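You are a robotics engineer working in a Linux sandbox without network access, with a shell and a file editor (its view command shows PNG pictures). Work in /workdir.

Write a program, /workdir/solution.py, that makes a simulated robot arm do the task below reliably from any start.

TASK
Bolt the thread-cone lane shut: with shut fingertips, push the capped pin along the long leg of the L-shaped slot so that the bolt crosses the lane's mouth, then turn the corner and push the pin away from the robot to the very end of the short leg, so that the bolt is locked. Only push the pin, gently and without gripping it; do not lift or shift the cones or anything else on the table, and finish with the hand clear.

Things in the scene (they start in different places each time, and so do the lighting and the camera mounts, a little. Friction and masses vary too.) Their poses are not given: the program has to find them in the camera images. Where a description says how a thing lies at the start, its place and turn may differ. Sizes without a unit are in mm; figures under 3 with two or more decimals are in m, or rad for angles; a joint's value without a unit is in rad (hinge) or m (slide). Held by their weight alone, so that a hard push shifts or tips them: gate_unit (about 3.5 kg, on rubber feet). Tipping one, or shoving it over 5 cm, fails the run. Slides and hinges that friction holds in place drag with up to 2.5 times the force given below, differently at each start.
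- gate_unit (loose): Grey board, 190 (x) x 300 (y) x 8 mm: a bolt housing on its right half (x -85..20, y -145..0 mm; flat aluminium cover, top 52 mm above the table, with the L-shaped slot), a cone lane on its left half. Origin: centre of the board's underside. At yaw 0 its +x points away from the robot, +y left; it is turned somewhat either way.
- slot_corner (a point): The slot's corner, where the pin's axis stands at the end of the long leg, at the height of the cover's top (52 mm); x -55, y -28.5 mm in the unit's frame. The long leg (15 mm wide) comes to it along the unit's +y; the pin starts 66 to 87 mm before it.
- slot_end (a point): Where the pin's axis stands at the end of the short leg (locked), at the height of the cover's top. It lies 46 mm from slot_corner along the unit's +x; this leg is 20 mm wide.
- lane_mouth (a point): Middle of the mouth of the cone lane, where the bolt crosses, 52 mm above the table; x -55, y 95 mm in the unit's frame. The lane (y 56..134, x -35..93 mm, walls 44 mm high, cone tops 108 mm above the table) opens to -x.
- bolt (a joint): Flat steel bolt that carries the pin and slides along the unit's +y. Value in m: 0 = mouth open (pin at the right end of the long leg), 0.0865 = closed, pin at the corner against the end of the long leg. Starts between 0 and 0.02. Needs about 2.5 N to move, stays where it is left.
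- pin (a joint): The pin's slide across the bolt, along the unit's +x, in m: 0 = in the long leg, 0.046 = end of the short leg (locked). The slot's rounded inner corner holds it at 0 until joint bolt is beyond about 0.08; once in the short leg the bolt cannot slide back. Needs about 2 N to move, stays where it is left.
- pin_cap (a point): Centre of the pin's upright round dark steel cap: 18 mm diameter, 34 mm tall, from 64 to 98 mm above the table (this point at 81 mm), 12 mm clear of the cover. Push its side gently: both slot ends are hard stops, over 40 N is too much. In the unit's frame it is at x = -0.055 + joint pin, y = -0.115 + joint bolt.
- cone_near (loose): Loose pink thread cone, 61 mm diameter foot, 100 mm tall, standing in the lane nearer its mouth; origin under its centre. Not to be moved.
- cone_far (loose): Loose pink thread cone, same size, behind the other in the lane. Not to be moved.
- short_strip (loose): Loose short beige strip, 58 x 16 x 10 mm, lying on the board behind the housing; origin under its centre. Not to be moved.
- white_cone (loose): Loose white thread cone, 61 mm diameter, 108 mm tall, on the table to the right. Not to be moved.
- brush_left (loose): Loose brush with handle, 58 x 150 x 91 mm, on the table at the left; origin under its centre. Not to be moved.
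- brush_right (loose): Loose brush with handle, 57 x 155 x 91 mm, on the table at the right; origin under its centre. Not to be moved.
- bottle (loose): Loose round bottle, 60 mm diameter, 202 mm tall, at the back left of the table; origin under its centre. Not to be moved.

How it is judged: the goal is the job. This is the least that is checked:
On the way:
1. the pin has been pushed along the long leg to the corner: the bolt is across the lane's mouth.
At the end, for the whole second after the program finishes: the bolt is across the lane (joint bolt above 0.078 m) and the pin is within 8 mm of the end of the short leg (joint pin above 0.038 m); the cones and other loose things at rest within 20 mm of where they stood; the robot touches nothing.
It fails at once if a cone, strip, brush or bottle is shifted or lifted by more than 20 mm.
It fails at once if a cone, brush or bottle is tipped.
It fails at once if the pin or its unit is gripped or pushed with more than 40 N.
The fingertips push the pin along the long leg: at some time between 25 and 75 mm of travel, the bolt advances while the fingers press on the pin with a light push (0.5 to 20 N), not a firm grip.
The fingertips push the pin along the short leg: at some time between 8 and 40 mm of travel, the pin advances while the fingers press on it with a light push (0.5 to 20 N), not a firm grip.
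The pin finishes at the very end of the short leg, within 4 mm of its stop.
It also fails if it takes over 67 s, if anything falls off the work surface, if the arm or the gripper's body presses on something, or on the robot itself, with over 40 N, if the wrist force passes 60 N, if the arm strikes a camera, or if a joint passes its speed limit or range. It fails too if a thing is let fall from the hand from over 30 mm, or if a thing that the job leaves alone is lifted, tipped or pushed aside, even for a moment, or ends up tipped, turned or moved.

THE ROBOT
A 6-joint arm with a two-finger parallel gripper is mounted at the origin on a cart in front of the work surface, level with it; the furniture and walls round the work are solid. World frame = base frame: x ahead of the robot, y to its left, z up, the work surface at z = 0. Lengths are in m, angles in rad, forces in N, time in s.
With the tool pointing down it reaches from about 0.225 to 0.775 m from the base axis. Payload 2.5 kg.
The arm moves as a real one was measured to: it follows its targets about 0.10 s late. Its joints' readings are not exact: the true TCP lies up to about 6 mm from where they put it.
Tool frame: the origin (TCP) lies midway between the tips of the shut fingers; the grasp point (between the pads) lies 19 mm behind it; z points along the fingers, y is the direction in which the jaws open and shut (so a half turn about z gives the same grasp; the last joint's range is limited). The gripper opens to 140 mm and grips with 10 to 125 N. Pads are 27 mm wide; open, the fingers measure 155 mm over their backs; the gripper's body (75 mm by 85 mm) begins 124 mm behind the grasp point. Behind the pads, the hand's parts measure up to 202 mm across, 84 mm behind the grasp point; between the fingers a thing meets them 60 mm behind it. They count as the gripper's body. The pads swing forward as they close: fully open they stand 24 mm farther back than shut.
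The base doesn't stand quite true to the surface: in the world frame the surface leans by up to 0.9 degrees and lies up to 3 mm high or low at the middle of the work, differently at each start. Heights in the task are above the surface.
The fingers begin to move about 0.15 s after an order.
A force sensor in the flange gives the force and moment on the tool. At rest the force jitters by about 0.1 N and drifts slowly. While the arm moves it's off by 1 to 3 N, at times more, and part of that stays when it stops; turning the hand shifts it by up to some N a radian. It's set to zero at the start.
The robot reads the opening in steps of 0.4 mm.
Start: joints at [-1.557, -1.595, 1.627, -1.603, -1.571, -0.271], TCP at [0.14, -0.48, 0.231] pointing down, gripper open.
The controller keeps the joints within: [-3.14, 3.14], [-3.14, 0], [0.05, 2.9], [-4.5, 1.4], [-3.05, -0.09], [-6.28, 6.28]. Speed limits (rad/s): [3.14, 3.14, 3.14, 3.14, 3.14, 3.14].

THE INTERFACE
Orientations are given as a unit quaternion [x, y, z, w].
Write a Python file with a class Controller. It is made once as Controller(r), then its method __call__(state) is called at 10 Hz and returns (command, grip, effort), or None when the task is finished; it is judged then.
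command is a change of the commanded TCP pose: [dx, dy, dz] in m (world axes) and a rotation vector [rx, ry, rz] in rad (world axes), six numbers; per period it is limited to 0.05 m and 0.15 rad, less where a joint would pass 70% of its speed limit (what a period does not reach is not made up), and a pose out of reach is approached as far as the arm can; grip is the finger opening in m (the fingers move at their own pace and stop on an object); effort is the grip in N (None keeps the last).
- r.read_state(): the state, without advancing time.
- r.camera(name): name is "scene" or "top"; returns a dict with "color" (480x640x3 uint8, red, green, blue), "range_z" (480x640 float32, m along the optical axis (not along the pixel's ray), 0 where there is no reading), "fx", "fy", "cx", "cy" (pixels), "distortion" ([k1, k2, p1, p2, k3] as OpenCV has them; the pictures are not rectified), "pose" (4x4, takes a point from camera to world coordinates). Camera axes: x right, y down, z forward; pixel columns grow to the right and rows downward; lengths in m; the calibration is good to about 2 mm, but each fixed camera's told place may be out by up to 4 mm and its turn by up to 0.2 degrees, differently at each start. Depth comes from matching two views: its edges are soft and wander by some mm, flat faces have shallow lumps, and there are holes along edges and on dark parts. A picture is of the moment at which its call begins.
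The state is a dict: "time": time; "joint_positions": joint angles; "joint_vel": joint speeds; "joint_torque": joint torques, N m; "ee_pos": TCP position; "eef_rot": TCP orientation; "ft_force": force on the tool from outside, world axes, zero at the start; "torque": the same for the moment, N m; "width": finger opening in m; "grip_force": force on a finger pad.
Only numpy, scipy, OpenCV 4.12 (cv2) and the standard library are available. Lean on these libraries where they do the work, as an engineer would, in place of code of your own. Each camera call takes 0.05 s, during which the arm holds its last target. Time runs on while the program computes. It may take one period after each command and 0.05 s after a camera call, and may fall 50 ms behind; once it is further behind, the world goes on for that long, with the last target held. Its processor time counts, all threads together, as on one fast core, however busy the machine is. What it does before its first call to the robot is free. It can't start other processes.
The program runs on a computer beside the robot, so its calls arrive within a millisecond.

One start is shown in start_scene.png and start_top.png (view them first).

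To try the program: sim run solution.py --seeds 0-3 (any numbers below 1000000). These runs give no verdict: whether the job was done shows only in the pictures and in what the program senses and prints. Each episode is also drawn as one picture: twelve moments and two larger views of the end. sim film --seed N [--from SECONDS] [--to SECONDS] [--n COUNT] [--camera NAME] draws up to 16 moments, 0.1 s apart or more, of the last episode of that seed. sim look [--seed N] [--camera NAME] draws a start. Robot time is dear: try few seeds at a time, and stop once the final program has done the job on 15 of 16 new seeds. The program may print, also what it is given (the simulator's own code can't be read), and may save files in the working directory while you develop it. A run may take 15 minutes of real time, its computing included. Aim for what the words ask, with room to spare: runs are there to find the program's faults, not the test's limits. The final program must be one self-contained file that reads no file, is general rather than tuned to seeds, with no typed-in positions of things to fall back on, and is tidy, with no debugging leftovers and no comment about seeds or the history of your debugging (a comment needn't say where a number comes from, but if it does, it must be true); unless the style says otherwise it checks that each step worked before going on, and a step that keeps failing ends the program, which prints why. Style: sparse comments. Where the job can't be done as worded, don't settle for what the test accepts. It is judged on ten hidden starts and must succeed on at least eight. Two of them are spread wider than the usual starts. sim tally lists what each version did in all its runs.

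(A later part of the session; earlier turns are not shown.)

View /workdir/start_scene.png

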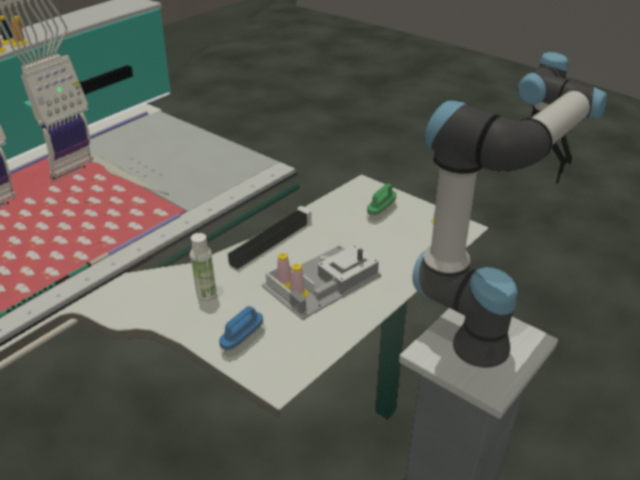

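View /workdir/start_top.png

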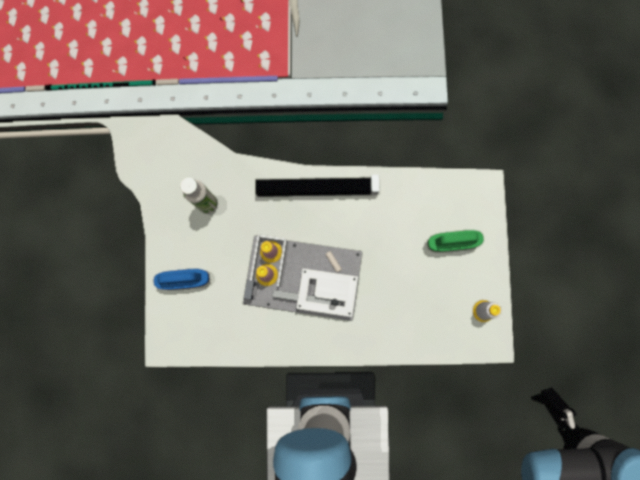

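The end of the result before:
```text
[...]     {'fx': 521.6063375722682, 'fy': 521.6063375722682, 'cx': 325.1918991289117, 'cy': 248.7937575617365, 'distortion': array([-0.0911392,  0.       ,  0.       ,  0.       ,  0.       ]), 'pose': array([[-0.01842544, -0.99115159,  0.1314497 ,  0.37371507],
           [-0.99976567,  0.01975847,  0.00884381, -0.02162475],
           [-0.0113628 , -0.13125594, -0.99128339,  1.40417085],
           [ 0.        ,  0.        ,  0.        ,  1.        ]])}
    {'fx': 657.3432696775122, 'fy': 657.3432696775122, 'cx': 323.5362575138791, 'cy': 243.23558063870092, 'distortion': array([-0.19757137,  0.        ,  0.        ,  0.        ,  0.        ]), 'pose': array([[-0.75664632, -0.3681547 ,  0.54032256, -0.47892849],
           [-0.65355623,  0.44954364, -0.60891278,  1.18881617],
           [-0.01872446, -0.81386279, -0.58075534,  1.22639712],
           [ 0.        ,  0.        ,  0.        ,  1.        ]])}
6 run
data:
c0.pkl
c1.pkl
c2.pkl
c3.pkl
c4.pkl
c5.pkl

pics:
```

```bash
cd /workdir; cat > v.py <<'E'
import pickle,numpy as np,cv2
def cloud(c,z=None):
    K=np.array([[c['fx'],0,c['cx']],[0,c['fy'],c['cy']],[0,0,1]])
    u,v=np.meshgrid(np.arange(640.),np.arange(480.))
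    n=cv2.undistortPoints(np.stack([u,v],-1).reshape(-1,1,2),K,c['distortion']).reshape(480,640,2)
    z=c['range_z'] if z is None else z
    P=np.dstack([n*z[...,None],z])@c['pose'][:3,:3].T+c['pose'][:3,3]
    P[z==0]=np.nan
    return P
if __name__=='__main__':
  rows=[]
  for k in range(6):
    d=pickle.load(open(f'data/c{k}.pkl','rb'))
    c=d['top'][0];P=cloud(c)
    h=cv2.applyColorMap(np.uint8(np.clip(np.nan_to_num(P[...,2]+.01,nan=0)/.12,0,1)*255),cv2.COLORMAP_TURBO)
    s=np.s_[200:360,220:420]
    rows.append(np.hstack([cv2.resize(a[s],None,fx=4,fy=4,interpolation=cv2.INTER_CUBIC) for a in(c['color'][...,::-1],h)]))
    print(np.nanstd(np.array([x['range_z'][300:340,400:440] for x in d['top']]),0).mean(),np.nanstd(P[300:340,400:440,2]))
  cv2.imwrite('a.png',np.vstack(rows[:3]));cv2.imwrite('b.png',np.vstack(rows[3:]))
E
python3 v.py
```

View /workdir/a.png

View /workdir/b.png

```text
0.009774345 0.0031544097086896998
0.013208655 0.003321786937264662
0.008807432 0.0033398612423612356
0.011276431 0.003257644523698282
0.015228012 0.003928873758674706
0.01121303 0.003998486047479285
```

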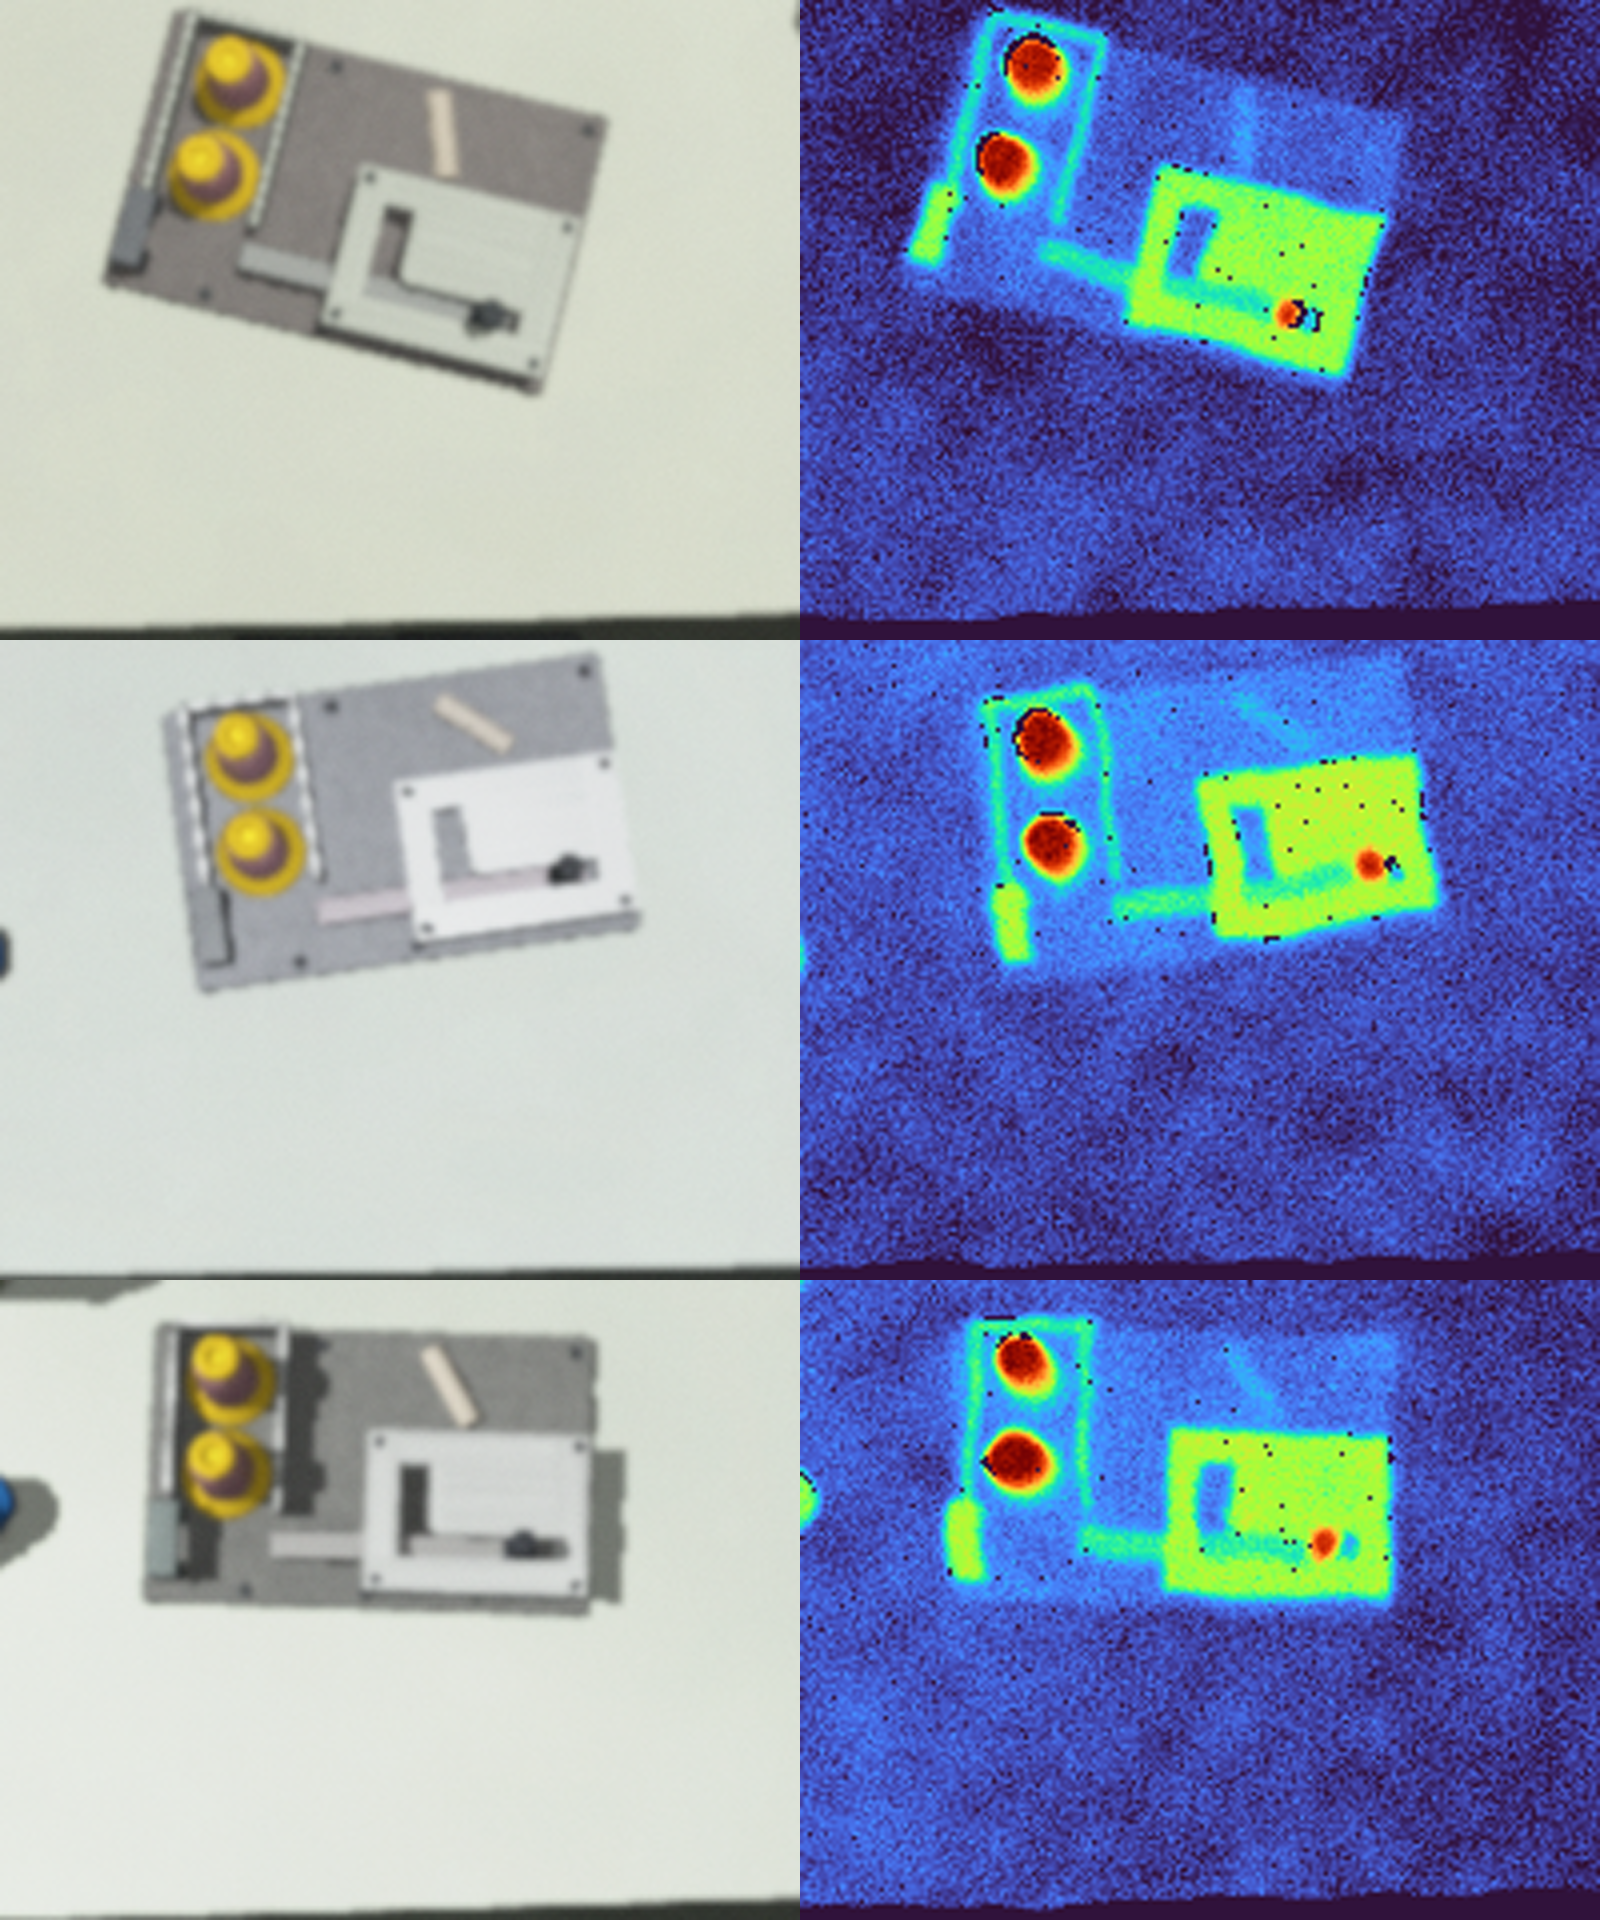

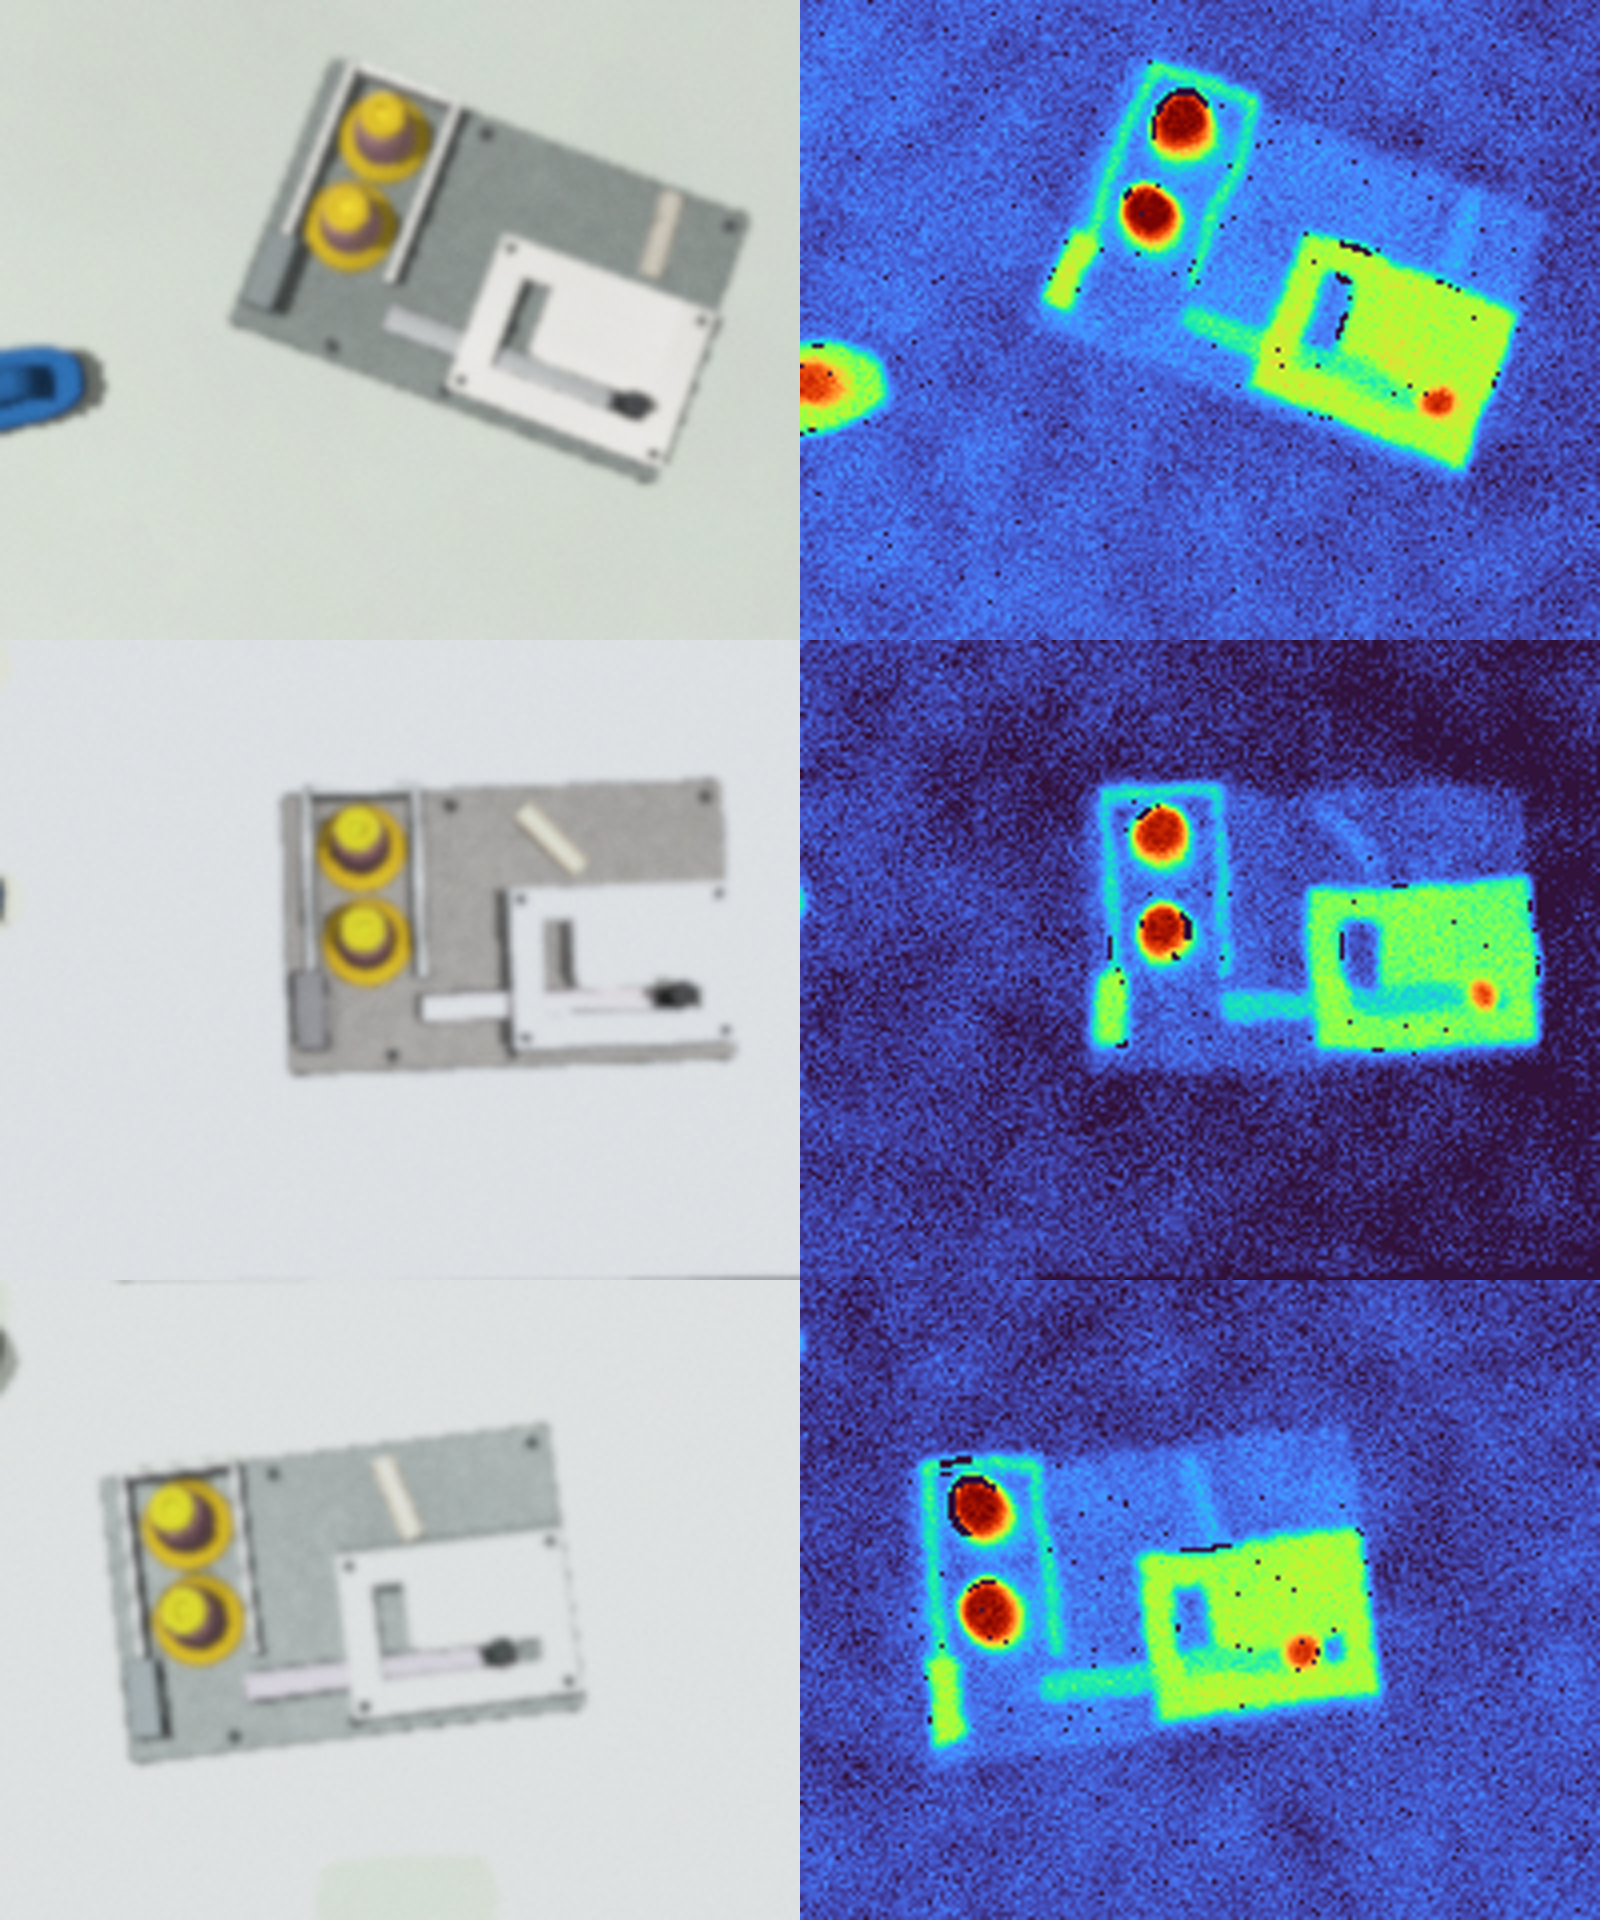

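```bash
cd /workdir; cat > per.py <<'E'
import cv2
import numpy as np
from scipy import ndimage, optimize
from scipy.spatial.transform import Rotation
from scipy.special import expit

# The gate unit in its own frame. Boxes are (x0, x1, y0, y1).
BOARD = (-0.095, 0.095, -0.150, 0.150)
COVER = (-0.085, 0.020, -0.145, 0.0)
LANE = (-0.035, 0.093, 0.056, 0.134)
LONG_LEG = (-0.0625, -0.0475, -0.1225, -0.021)
SHORT_LEG = (-0.0625, -0.0015, -0.041, -0.021)
BOARD_TOP, COVER_TOP = 0.008, 0.052
PIN_OPEN = np.array([-0.055, -0.115])
CORNER = np.array([-0.055, -0.0285])
SLOT_END = np.array([-0.009, -0.0285])
CAP_RADIUS = 0.009


class Failure(Exception):
    pass


def turn(yaw):
    c, s = np.cos(yaw), np.sin(yaw)
    return np.array([[c, -s], [s, c]])


def point_cloud(frames):
    cam = frames[0]
    depths = np.stack([f["range_z"] for f in frames])
    count = (depths > 0).sum(0)
    v, u = np.nonzero(count)
    z = depths.sum(0)[v, u] / count[v, u]
    matrix = np.array([[cam["fx"], 0, cam["cx"]], [0, cam["fy"], cam["cy"]], [0, 0, 1]])
    pixels = np.column_stack([u, v]).astype(float)[:, None]
    rays = cv2.undistortPoints(pixels, matrix, np.asarray(cam["distortion"]))[:, 0]
    points = np.column_stack([rays * z[:, None], z]) @ cam["pose"][:3, :3].T + cam["pose"][:3, 3]
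    reach = np.hypot(points[:, 0], points[:, 1])
    return points[(points[:, 0] > 0.15) & (reach < 0.9) & (points[:, 2] > -0.04)]


def fit_table(points):
    low = points[points[:, 2] < 0.025][::5]
    basis = np.column_stack([low[:, :2], np.ones(len(low))])
    return optimize.least_squares(lambda p: basis @ p - low[:, 2], np.zeros(3),
                                  loss="cauchy", f_scale=0.003).x


def inside(q, box, soft=0.0015):
    x, y = q[..., 0], q[..., 1]
    x0, x1, y0, y1 = box
    return expit(np.minimum(x - x0, x1 - x) / soft) * expit(np.minimum(y - y0, y1 - y) / soft)


def unit_height(q):
    slot = np.maximum(0.016 * inside(q, LONG_LEG), 0.040 * inside(q, SHORT_LEG)*(1-inside(q,LONG_LEG)))
    return BOARD_TOP * inside(q, BOARD) + (COVER_TOP - BOARD_TOP) * inside(q, COVER) - slot

def search_unit(xy, height):
    cell, half = 0.005, 34
    low = xy.min(0) - half * cell
    index = ((xy - low) / cell).round().astype(int)
    total = np.zeros(index.max(0) + half, np.float32)
    count = np.zeros_like(total)
    np.add.at(total, tuple(index.T), np.clip(height, 0, 0.07))
    np.add.at(count, tuple(index.T), 1)
    chart = total / np.maximum(count, 1)
    grid = np.moveaxis(np.mgrid[-half:half + 1, -half:half + 1], 0, -1) * cell
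    best = (-1, None)
    for yaw in np.radians(np.arange(-72, 73, 4)):
        q = grid @ turn(yaw)
        model = unit_height(q) + 0.035 * inside(q, LANE)
        scores = cv2.matchTemplate(chart, model.astype(np.float32), cv2.TM_CCOEFF_NORMED)
        _, score, _, (col, row) = cv2.minMaxLoc(scores)
        if score > best[0]:
            best = (score, np.append(low + (np.array([row, col]) + half) * cell, yaw))
    return best

def refine(xy,height,pose):
    q=(xy-pose[:2])@turn(pose[2])
    m=inside(q,(-.105,.04,-.165,.02))>.5
    def res(p): return unit_height((xy[m]-p[:2])@turn(p[2]))+p[3]-height[m]
    r=optimize.least_squares(res,np.append(pose,0),loss='soft_l1',f_scale=.004,x_scale=[1,1,10,1])
    return r.x,np.median(abs(r.fun))
E
cat > t.py <<'E'
from per import *
import pickle,time
from scipy.interpolate import griddata
rows=[];H=[]
for k in range(6):
    d=pickle.load(open(f'data/c{k}.pkl','rb'));t=time.time()
    P=point_cloud(d['top']);pl=fit_table(P);h=P[:,2]-P[:,:2]@pl[:2]-pl[2]
    s,p0=search_unit(P[:,:2],h);p,e=refine(P[:,:2],h,p0)
    q=(P[:,:2]-p[:2])@turn(p[2]);m=(inside(q,COVER)>.5)&(h>.075)
    print(k,pl.round(4),round(s,2),p0.round(3),p.round(4),e,q[m].mean(0),m.sum(),h[m].max(),time.time()-t)
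    X,Y=np.meshgrid(np.arange(.11,-.11,-.0005),np.arange(.17,-.17,-.0005),indexing='ij')
    mm=(abs(q)<.18).all(1);H.append(griddata(q[mm],h[mm],(X,Y)))
    W=np.stack([X,Y],-1)@turn(p[2]).T+p[:2];W=np.dstack([W,W@pl[:2]+pl[2]+.052])
    c=d['top'][0];C=(W-c['pose'][:3,3])@c['pose'][:3,:3];n=C[...,:2]/C[...,2:];n=n*(1+c['distortion'][0]*(n**2).sum(-1,keepdims=True))
    im=cv2.remap(c['color'][...,::-1],np.float32(n[...,0]*c['fx']+c['cx']),np.float32(n[...,1]*c['fy']+c['cy']),cv2.INTER_CUBIC)
    f=lambda x,y:(int(round((.17-y)/.0005)),int(round((.11-x)/.0005)))
    for b in(COVER,LONG_LEG,SHORT_LEG):cv2.rectangle(im,f(b[0],b[2]),f(b[1],b[3]),(0,0,255))
    cv2.circle(im,f(*q[m].mean(0)),18,(0,255,0))
    rows.append(im)
col=lambda h:cv2.applyColorMap(np.uint8(np.clip(h/.11,0,1)*255),cv2.COLORMAP_TURBO)
rows+=[col(np.mean(H,0)),col(unit_height(np.stack([X,Y],-1)))]
cv2.imwrite('a.png',np.vstack([np.hstack(rows[i:i+2]) for i in range(0,8,2)]))
E
python3 t.py
```

View /workdir/a.png

```text
0 [-0.013   0.0021  0.002 ] 0.9 [ 0.54   0.029 -0.279] [ 0.5381  0.0299 -0.2786  0.0007] 0.001896275112234072 [-0.05779019 -0.10136156] 29 0.09995009480162978 0.15534567832946777
1 [ 0.0137  0.0018 -0.0066] 0.83 [0.55  0.01  0.209] [0.5595 0.0099 0.1515 0.0008] 0.002037345738583045 [-0.05609201 -0.10043067] 40 0.09995576522467493 0.14792156219482422
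2 [ 0.0039  0.0115 -0.0029] 0.87 [ 0.555  0.028 -0.07 ] [ 0.5594  0.0275 -0.0761  0.0009] 0.0020244476894714387 [-0.05448243 -0.10273131] 38 0.09902416815680175 0.12886333465576172
3 [0.     0.0081 0.0015] 0.89 [ 0.525 -0.039 -0.349] [ 0.5228 -0.0417 -0.3745  0.0014] 0.0020590175065274482 [-0.05519573 -0.11384616] 43 0.09855070838271018 0.13823771476745605
4 [-0.0011  0.0126 -0.0052] 0.89 [ 0.5   -0.067  0.   ] [ 4.994e-01 -6.690e-02  1.390e-02  4.000e-04] 0.002039097813627537 [-0.05506017 -0.10528282] 31 0.09785112588700731 0.13741421699523926
5 [-0.0111 -0.0025  0.0045] 0.88 [0.5   0.038 0.07 ] [0.4991 0.0392 0.103  0.0005] 0.0017576180372378993 [-0.05485437 -0.09488784] 44 0.09766175121879508 0.13387846946716309
```

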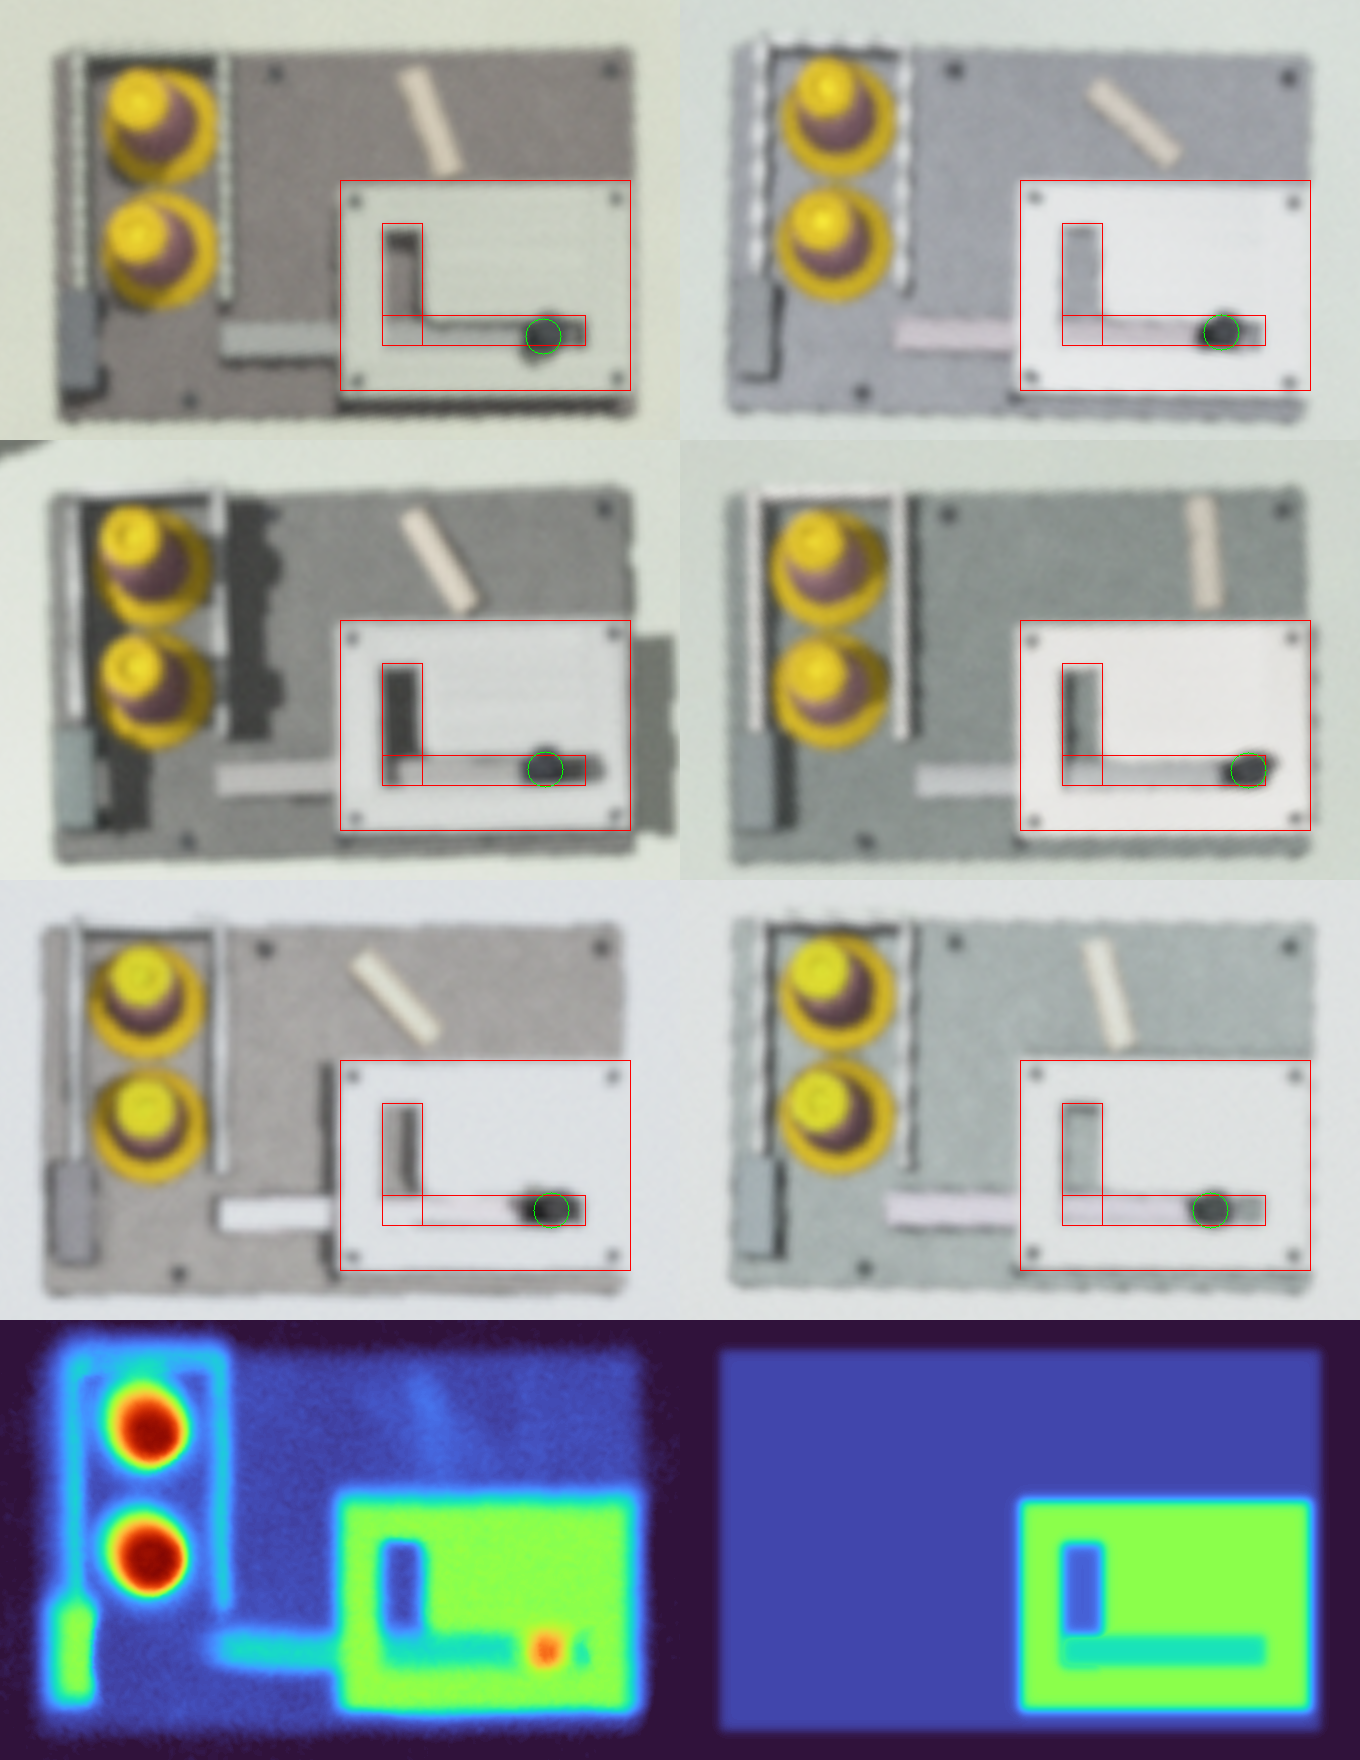

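```bash
cd /workdir; cat > solution.py <<'E'
"""Bolt the cone lane shut: push the pin along both legs of the slot with shut fingers."""
from dataclasses import dataclass

import cv2
import numpy as np
from scipy import optimize
from scipy.spatial.transform import Rotation
from scipy.special import expit

# The gate unit in its own frame; boxes are (x0, x1, y0, y1).
BOARD = (-0.095, 0.095, -0.150, 0.150)
COVER = (-0.085, 0.020, -0.145, 0.0)
LANE = (-0.035, 0.093, 0.056, 0.134)
LONG_LEG = (-0.0625, -0.0475, -0.1225, -0.021)
SHORT_LEG = (-0.0475, -0.0015, -0.041, -0.021)
BOARD_TOP, COVER_TOP = 0.008, 0.052
CORNER = np.array([-0.055, -0.0285])
SLOT_END = np.array([-0.009, -0.0285])

PERIOD = 0.1
CONTACT_OFFSET = 0.009 + 0.0075  # cap radius plus finger thickness
RUN_UP = 0.020
STOP_DOUBT = 0.016  # how far hand and camera may disagree about a stop
PUSH_HEIGHT, HOVER_HEIGHT, TRAVEL_HEIGHT = 0.074, 0.125, 0.23
PUSH_SPEED, CREEP_SPEED = 0.016, 0.004
STOP_FORCE, BUMP_FORCE = 11.0, 10.0
PIN_TOLERANCE = 0.006
TIME_LIMIT = 66.0


class Failure(Exception):
    pass


def turn(yaw):
    c, s = np.cos(yaw), np.sin(yaw)
    return np.array([[c, -s], [s, c]])


def pointing_down(yaw):
    return Rotation.from_euler("xz", [np.pi, yaw])


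def inside(xy, box, softness=0.0015):
    x, y = xy[..., 0], xy[..., 1]
    x0, x1, y0, y1 = box
    return (expit(np.minimum(x - x0, x1 - x) / softness)
            * expit(np.minimum(y - y0, y1 - y) / softness))


def unit_height(xy):
    slot = 0.016 * inside(xy, LONG_LEG) + 0.040 * inside(xy, SHORT_LEG)
    return BOARD_TOP * inside(xy, BOARD) + (COVER_TOP - BOARD_TOP) * inside(xy, COVER) - slot


def to_unit(xy, pose):
    return (xy - pose[:2]) @ turn(pose[2])


def point_cloud(frames):
    """World points in front of the robot, from the mean depth of the frames."""
    cam = frames[0]
    depths = np.stack([frame["range_z"] for frame in frames])
    count = (depths > 0).sum(0)
    v, u = np.nonzero(count)
    z = depths.sum(0)[v, u] / count[v, u]
    matrix = np.array([[cam["fx"], 0, cam["cx"]], [0, cam["fy"], cam["cy"]], [0, 0, 1]])
    pixels = np.column_stack([u, v]).astype(float)[:, None]
    rays = cv2.undistortPoints(pixels, matrix, np.asarray(cam["distortion"]))[:, 0]
    points = np.column_stack([rays * z[:, None], z]) @ cam["pose"][:3, :3].T + cam["pose"][:3, 3]
    x, y, z = points.T
    return points[(x > 0.15) & (np.hypot(x, y) < 0.9) & (z > -0.04)]


def fit_table(points):
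    """Coefficients (a, b, c) of the surface z = a x + b y + c."""
    low = points[points[:, 2] < 0.025][::5]
    if len(low) < 100:
        raise Failure("the table is not in view")
    basis = np.column_stack([low[:, :2], np.ones(len(low))])
    return optimize.least_squares(lambda plane: basis @ plane - low[:, 2], np.zeros(3),
                                  loss="cauchy", f_scale=0.003).x


def search_unit(xy, height):
    """Rough (x, y, yaw) of the unit, by matching its relief against a height chart."""
    cell, half = 0.005, 34
    origin = xy.min(0) - half * cell
    index = ((xy - origin) / cell).round().astype(int)
    total = np.zeros(index.max(0) + half, np.float32)
    count = np.zeros_like(total)
    np.add.at(total, tuple(index.T), np.clip(height, 0, 0.07))
    np.add.at(count, tuple(index.T), 1)
    chart = total / np.maximum(count, 1)
    grid = np.moveaxis(np.mgrid[-half:half + 1, -half:half + 1], 0, -1) * cell
    best, pose = 0.65, None
    for yaw in np.radians(np.arange(-72, 73, 4)):
        local = grid @ turn(yaw)
        relief = unit_height(local) + 0.035 * inside(local, LANE)
        scores = cv2.matchTemplate(chart, relief.astype(np.float32), cv2.TM_CCOEFF_NORMED)
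        _, score, _, (col, row) = cv2.minMaxLoc(scores)
        if score > best:
            best, pose = score, np.append(origin + (np.array([row, col]) + half) * cell, yaw)
    if pose is None:
        raise Failure("the gate unit is not in view")
    return pose


def fit_housing(xy, height, pose):
    near = inside(to_unit(xy, pose), np.add(COVER, [-0.02, 0.02, -0.02, 0.02])) > 0.5
    xy, height = xy[near], height[near]
    fit = optimize.least_squares(lambda p: unit_height(to_unit(xy, p)) + p[3] - height,
                                 np.append(pose, 0), loss="soft_l1", f_scale=0.004,
                                 x_scale=[1, 1, 10, 1])
    if np.median(abs(fit.fun)) > 0.005:
        raise Failure("the bolt housing does not match its model")
    return fit.x[:3]


def find_pin(local, height):
    cap = local[(inside(local, COVER) > 0.5) & (height > 0.070) & (height < 0.115)]
    if len(cap):
        cap = cap[np.linalg.norm(cap - np.median(cap, axis=0), axis=1) < 0.016]
    if len(cap) < 6:
        raise Failure("the pin is not in view")
    return cap.mean(0)


@dataclass
class View:
    table: np.ndarray
    pose: np.ndarray
    pin: np.ndarray  # in the unit's frame

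    def world(self, local, height):
        xy = self.pose[:2] + turn(self.pose[2]) @ local
        return np.append(xy, self.table @ np.append(xy, 1) + height)


def interpret(frames):
    points = point_cloud(frames)
    table = fit_table(points)
    xy = points[:, :2]
    height = points[:, 2] - xy @ table[:2] - table[2]
    pose = fit_housing(xy, height, search_unit(xy, height))
    return View(table, pose, find_pin(to_unit(xy, pose), height))


@dataclass
class Leg:
    name: str
    end: np.ndarray
    direction: np.ndarray
    hand_yaw: float  # puts the flat back of a finger square to the push


LEGS = (Leg("long leg", CORNER, np.array([0.0, 1.0]), 0.0),
        Leg("short leg", SLOT_END, np.array([1.0, 0.0]), -np.pi / 2))


class Controller:
    def __init__(self, r):
        self.robot = r
        self.state = r.read_state()
        self.position = np.array(self.state["ee_pos"])
        self.rotation = Rotation.from_quat(self.state["eef_rot"])
        self.steps = self.job()

    def __call__(self, state):
        self.state = state
        try:
            return next(self.steps), 0.0, 20.0
        except StopIteration:
            return None
        except Failure as why:
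            print(f"Giving up: {why}")
            return None

    def job(self):
        view = yield from self.look()
        for leg in LEGS:
            view = yield from self.finish_leg(leg, view)
        print("The bolt is across the lane and locked.")

    def finish_leg(self, leg, view):
        """Push until the hand has felt the stop and the camera shows the pin there."""
        for _ in range(3):
            felt_stop = yield from self.push(leg, view)
            yield from self.stand_aside(view)
            view = yield from self.look()
            short = (leg.end - view.pin) @ leg.direction
            report = (f"{leg.name}: stop {'felt' if felt_stop else 'not felt'}, "
                      f"pin seen {short * 1000:.1f} mm from the end")
            print(report)
            if felt_stop and short < PIN_TOLERANCE:
                return view
        raise Failure(report)

    def look(self):
        for _ in range(3):
            try:
                return interpret([self.robot.camera("top") for _ in range(4)])
            except Failure as why:
                failure = why
            yield from self.hold(0.3)
        raise failure

    def push(self, leg, view):
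        to_go = (leg.end - view.pin) @ leg.direction + RUN_UP
        start = leg.end - (to_go + CONTACT_OFFSET) * leg.direction
        stop = view.world(leg.end - CONTACT_OFFSET * leg.direction, PUSH_HEIGHT)
        hand = pointing_down(view.pose[2] + leg.hand_yaw)
        yield from self.move(view.world(start, TRAVEL_HEIGHT), hand)
        yield from self.move(view.world(start, HOVER_HEIGHT))
        if self.state["width"] > 0.003:
            raise Failure("the fingers did not shut")
        felt_stop = False
        if (yield from self.lower(view.world(start, PUSH_HEIGHT))):
            felt_stop = yield from self.slide_to(stop)
        return felt_stop

    def lower(self, goal):
        """Descend beside the pin; False if the fingers land on something."""
        zero = yield from self.resting_force()
        while (gap := np.linalg.norm(goal - self.position)) > 1e-6:
            if np.linalg.norm(self.state["ft_force"] - zero) > BUMP_FORCE:
                return False
            yield self.command(self.position + (goal - self.position) * min(1, 0.003 / gap))
        return True

    def slide_to(self, stop):
        """Push towards a stop and back off; True if it was felt where expected."""
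        direction = (stop - self.position) / np.linalg.norm(stop - self.position)
        zero = yield from self.resting_force()
        while True:
            left = (stop - self.state["ee_pos"]) @ direction
            force = self.state["ft_force"] - zero
            blocked = -force @ direction > STOP_FORCE
            if blocked or np.linalg.norm(force) > 1.6 * STOP_FORCE or left < -STOP_DOUBT:
                break
            speed = np.interp(left, [STOP_DOUBT - 0.004, STOP_DOUBT + 0.004], [CREEP_SPEED, PUSH_SPEED])
            yield self.command(self.position + direction * speed * PERIOD)
        yield self.command(self.position - direction * 0.002)
        yield from self.move(self.position - direction * 0.008, speed=0.04)
        return blocked and left < STOP_DOUBT

    def stand_aside(self, view):
        """Rise, then swing about the base out of the top camera's view of the unit."""
        yield from self.move(np.append(self.position[:2], TRAVEL_HEIGHT))
        bearing = np.arctan2(view.pose[1], view.pose[0]) - 0.8
        yield from self.move(np.append(turn(bearing) @ [0.45, 0], TRAVEL_HEIGHT),
                             pointing_down(view.pose[2] - np.pi / 2))
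        yield from self.hold(0.2)

    def move(self, goal, rotation=None, speed=0.3):
        start, start_rotation = self.position, self.rotation
        twist = np.zeros(3) if rotation is None else (rotation * start_rotation.inv()).as_rotvec()
        duration = max(np.linalg.norm(goal - start) / speed, np.linalg.norm(twist) / 1.2) * np.pi / 2
        count = max(3, int(np.ceil(duration / PERIOD)))
        for share in (1 - np.cos(np.pi * np.arange(1, count + 1) / count)) / 2:
            yield self.command(start + share * (goal - start),
                               Rotation.from_rotvec(share * twist) * start_rotation)
        yield from self.hold(0.2)
        if np.linalg.norm(self.state["ee_pos"] - goal) > 0.005:
            raise Failure("the arm did not reach its target")

    def resting_force(self):
        yield from self.hold(0.1)
        readings = []
        for _ in range(3):
            yield from self.hold(PERIOD)
            readings.append(self.state["ft_force"])
        return np.mean(readings, axis=0)

    def hold(self, seconds):
        for _ in range(round(seconds / PERIOD)):
            yield np.zeros(6)

    def command(self, position, rotation=None):
        rotation = self.rotation if rotation is None else rotation
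        change = np.append(position - self.position, (rotation * self.rotation.inv()).as_rotvec())
        self.position, self.rotation = position, rotation
        return change
E
cat > mk.sh <<'E'
cat solution.py > dev.py
cat >> dev.py <<'F'

import pickle
_C=Controller
class Controller(_C):
    def __init__(s,r):
        s.log=[];s.views=[];s.marks=[];super().__init__(r)
    def look(s):
        v=yield from super().look()
        s.views.append((v.pose,v.pin,v.table));print('t %.1f'%s.state['time'],'pose',v.pose.round(4),'pin',(v.pin*1000).round(1));return v
    def slide_to(s,stop):
        i=len(s.log);p=s.position.copy()
        s.marks.append([i,None,p,stop])
        ok=yield from super().slide_to(stop)
        s.marks[-1][1]=len(s.log)
        d=(stop-p)/np.linalg.norm(stop-p)
        print(' stop offset mm %.1f'%(1000*max((l['ee_pos']-stop)@d for l in s.log[i:])))
        return ok
    def __call__(s,st):
        s.log.append(dict(st,cmd=s.position.copy()))
        o=super().__call__(st)
        if o is None:
            print('end t',st['time'])
            pickle.dump((s.log,s.views,s.marks),open('/workdir/logs/%.4f.pkl'%s.views[0][0][0],'wb'))
        return o
F
E
mkdir -p logs; sh mk.sh; sim run dev.py --seeds 0-1; ls pics logs
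```

```text
seed 0: ran (36.71 s, 0.31 s of it while the program computed)
  peaks (forces smoothed over 0.04 s; joint_speed as a share of its limit): {'wrist_N': 14.24, 'joint_speed': 0.23}
  printed:
    t 0.0 pose [ 0.5228 -0.0417 -0.3746] pin [ -54.8 -114.7]
     stop offset mm 1.9
    t 20.3 pose [ 0.5225 -0.0413 -0.3633] pin [-55.4 -29.1]
    long leg: stop felt, pin seen 0.6 mm from the end
     stop offset mm -7.2
    t 35.1 pose [ 0.5209 -0.0406 -0.3577] pin [ -7.4 -27.7]
    short leg: stop felt, pin seen -1.6 mm from the end
    The bolt is across the lane and locked.
    end t 35.1083
seed 1: ran (37.1 s, 0.3 s of it while the program computed)
  peaks (forces smoothed over 0.04 s; joint_speed as a share of its limit): {'wrist_N': 15.76, 'joint_speed': 0.23}
  printed:
    t 0.0 pose [ 0.5381  0.0299 -0.2789] pin [ -57.7 -101.5]
     stop offset mm -1.8
    t 19.0 pose [ 0.5379  0.0296 -0.2773] pin [-56.2 -26.4]
    long leg: stop felt, pin seen -2.1 mm from the end
     stop offset mm -1.0
    t 35.5 pose [ 0.537   0.0305 -0.2717] pin [ -8.5 -28.5]
    short leg: stop felt, pin seen -0.5 mm from the end
    The bolt is across the lane and locked.
    end t 35.5
seed 0 drawn, picture: /workdir/pics/film_8_0.png
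seed 1 drawn, picture: /workdir/pics/film_8_1.png
2 run
logs:
0.5228.pkl
0.5381.pkl

pics:
film_8_0.png
film_8_1.png
```

View /workdir/pics/film_8_0.png

```bash
cd /workdir; cat > pl.py <<'E'
import pickle,glob,numpy as np,cv2,sys
fs=sorted(glob.glob('logs/*.pkl'));rows=[]
for f in fs:
    log,views,marks=pickle.load(open(f,'rb'));row=[]
    for i,j,p,stop in marks[:2]:
        d=(stop-p)/np.linalg.norm(stop-p);n=np.cross([0,0,1],d)
        F=np.array([l['ft_force'] for l in log[i:j]]);F-=F[2:5].mean(0)
        X=np.array([(l['ee_pos']-stop)@d for l in log[i:j]])
        im=np.full((220,700,3),255,np.uint8)
        for y in(-5,0,5,10,15):cv2.line(im,(0,160-y*10),(700,160-y*10),(200,200,200))
        for v,c in((-F@d,(0,0,255)),(F@n,(0,160,0)),(F[:,2],(255,0,0))):
            cv2.polylines(im,[np.int32(np.c_[np.arange(len(v))*5,160-v*10])],False,c)
        cv2.putText(im,f,(5,20),0,.5,(0,0,0));row.append(im)
        k=np.argmax(-F@d)
        if len(sys.argv)>1:print(np.c_[X*1000,-F@d][k-9:k+3].round(1).T)
    rows.append(np.hstack(row))
cv2.imwrite('a.png',np.vstack(rows))
E
python3 pl.py 1
```

View /workdir/a.png

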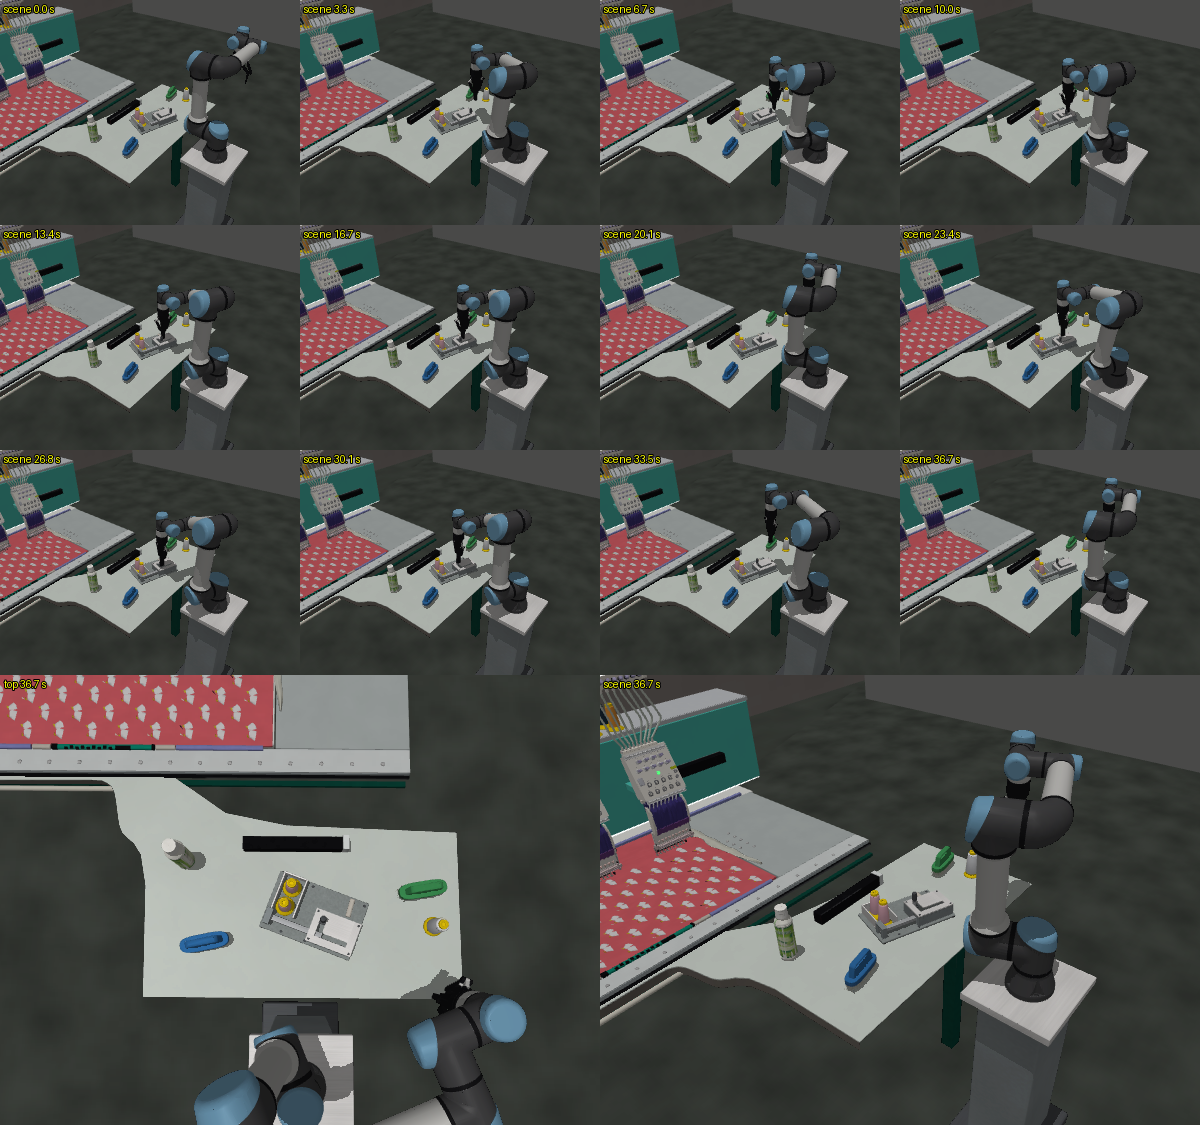

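```text
[[-0.9 -0.5 -0.1  0.3  0.7  1.1  1.4  1.6  1.7  1.9  1.6  1. ]
 [ 5.6  5.6  5.8  5.9  6.   5.6  7.1  9.  10.7 12.3 10.2  3.7]]
[[-10.   -9.6  -9.2  -8.8  -8.4  -8.1  -7.8  -7.6  -7.4  -7.2  -7.4  -8.2]
 [  2.5   2.5   2.3   2.1   2.4   3.4   5.7   8.   10.1  12.    9.7   1.7]]
[[-4.3 -3.9 -3.5 -3.1 -2.7 -2.5 -2.3 -2.1 -1.9 -1.8 -2.  -2.7]
 [ 3.8  3.6  3.7  3.7  3.6  5.5  7.2  8.8 10.6 12.3 10.3  3.5]]
[[-3.9 -3.5 -3.1 -2.7 -2.3 -1.9 -1.7 -1.4 -1.2 -1.  -1.2 -2.1]
 [ 3.6  3.4  3.7  3.6  3.6  4.   6.1  8.6 10.7 13.1 10.7  2.7]]
```

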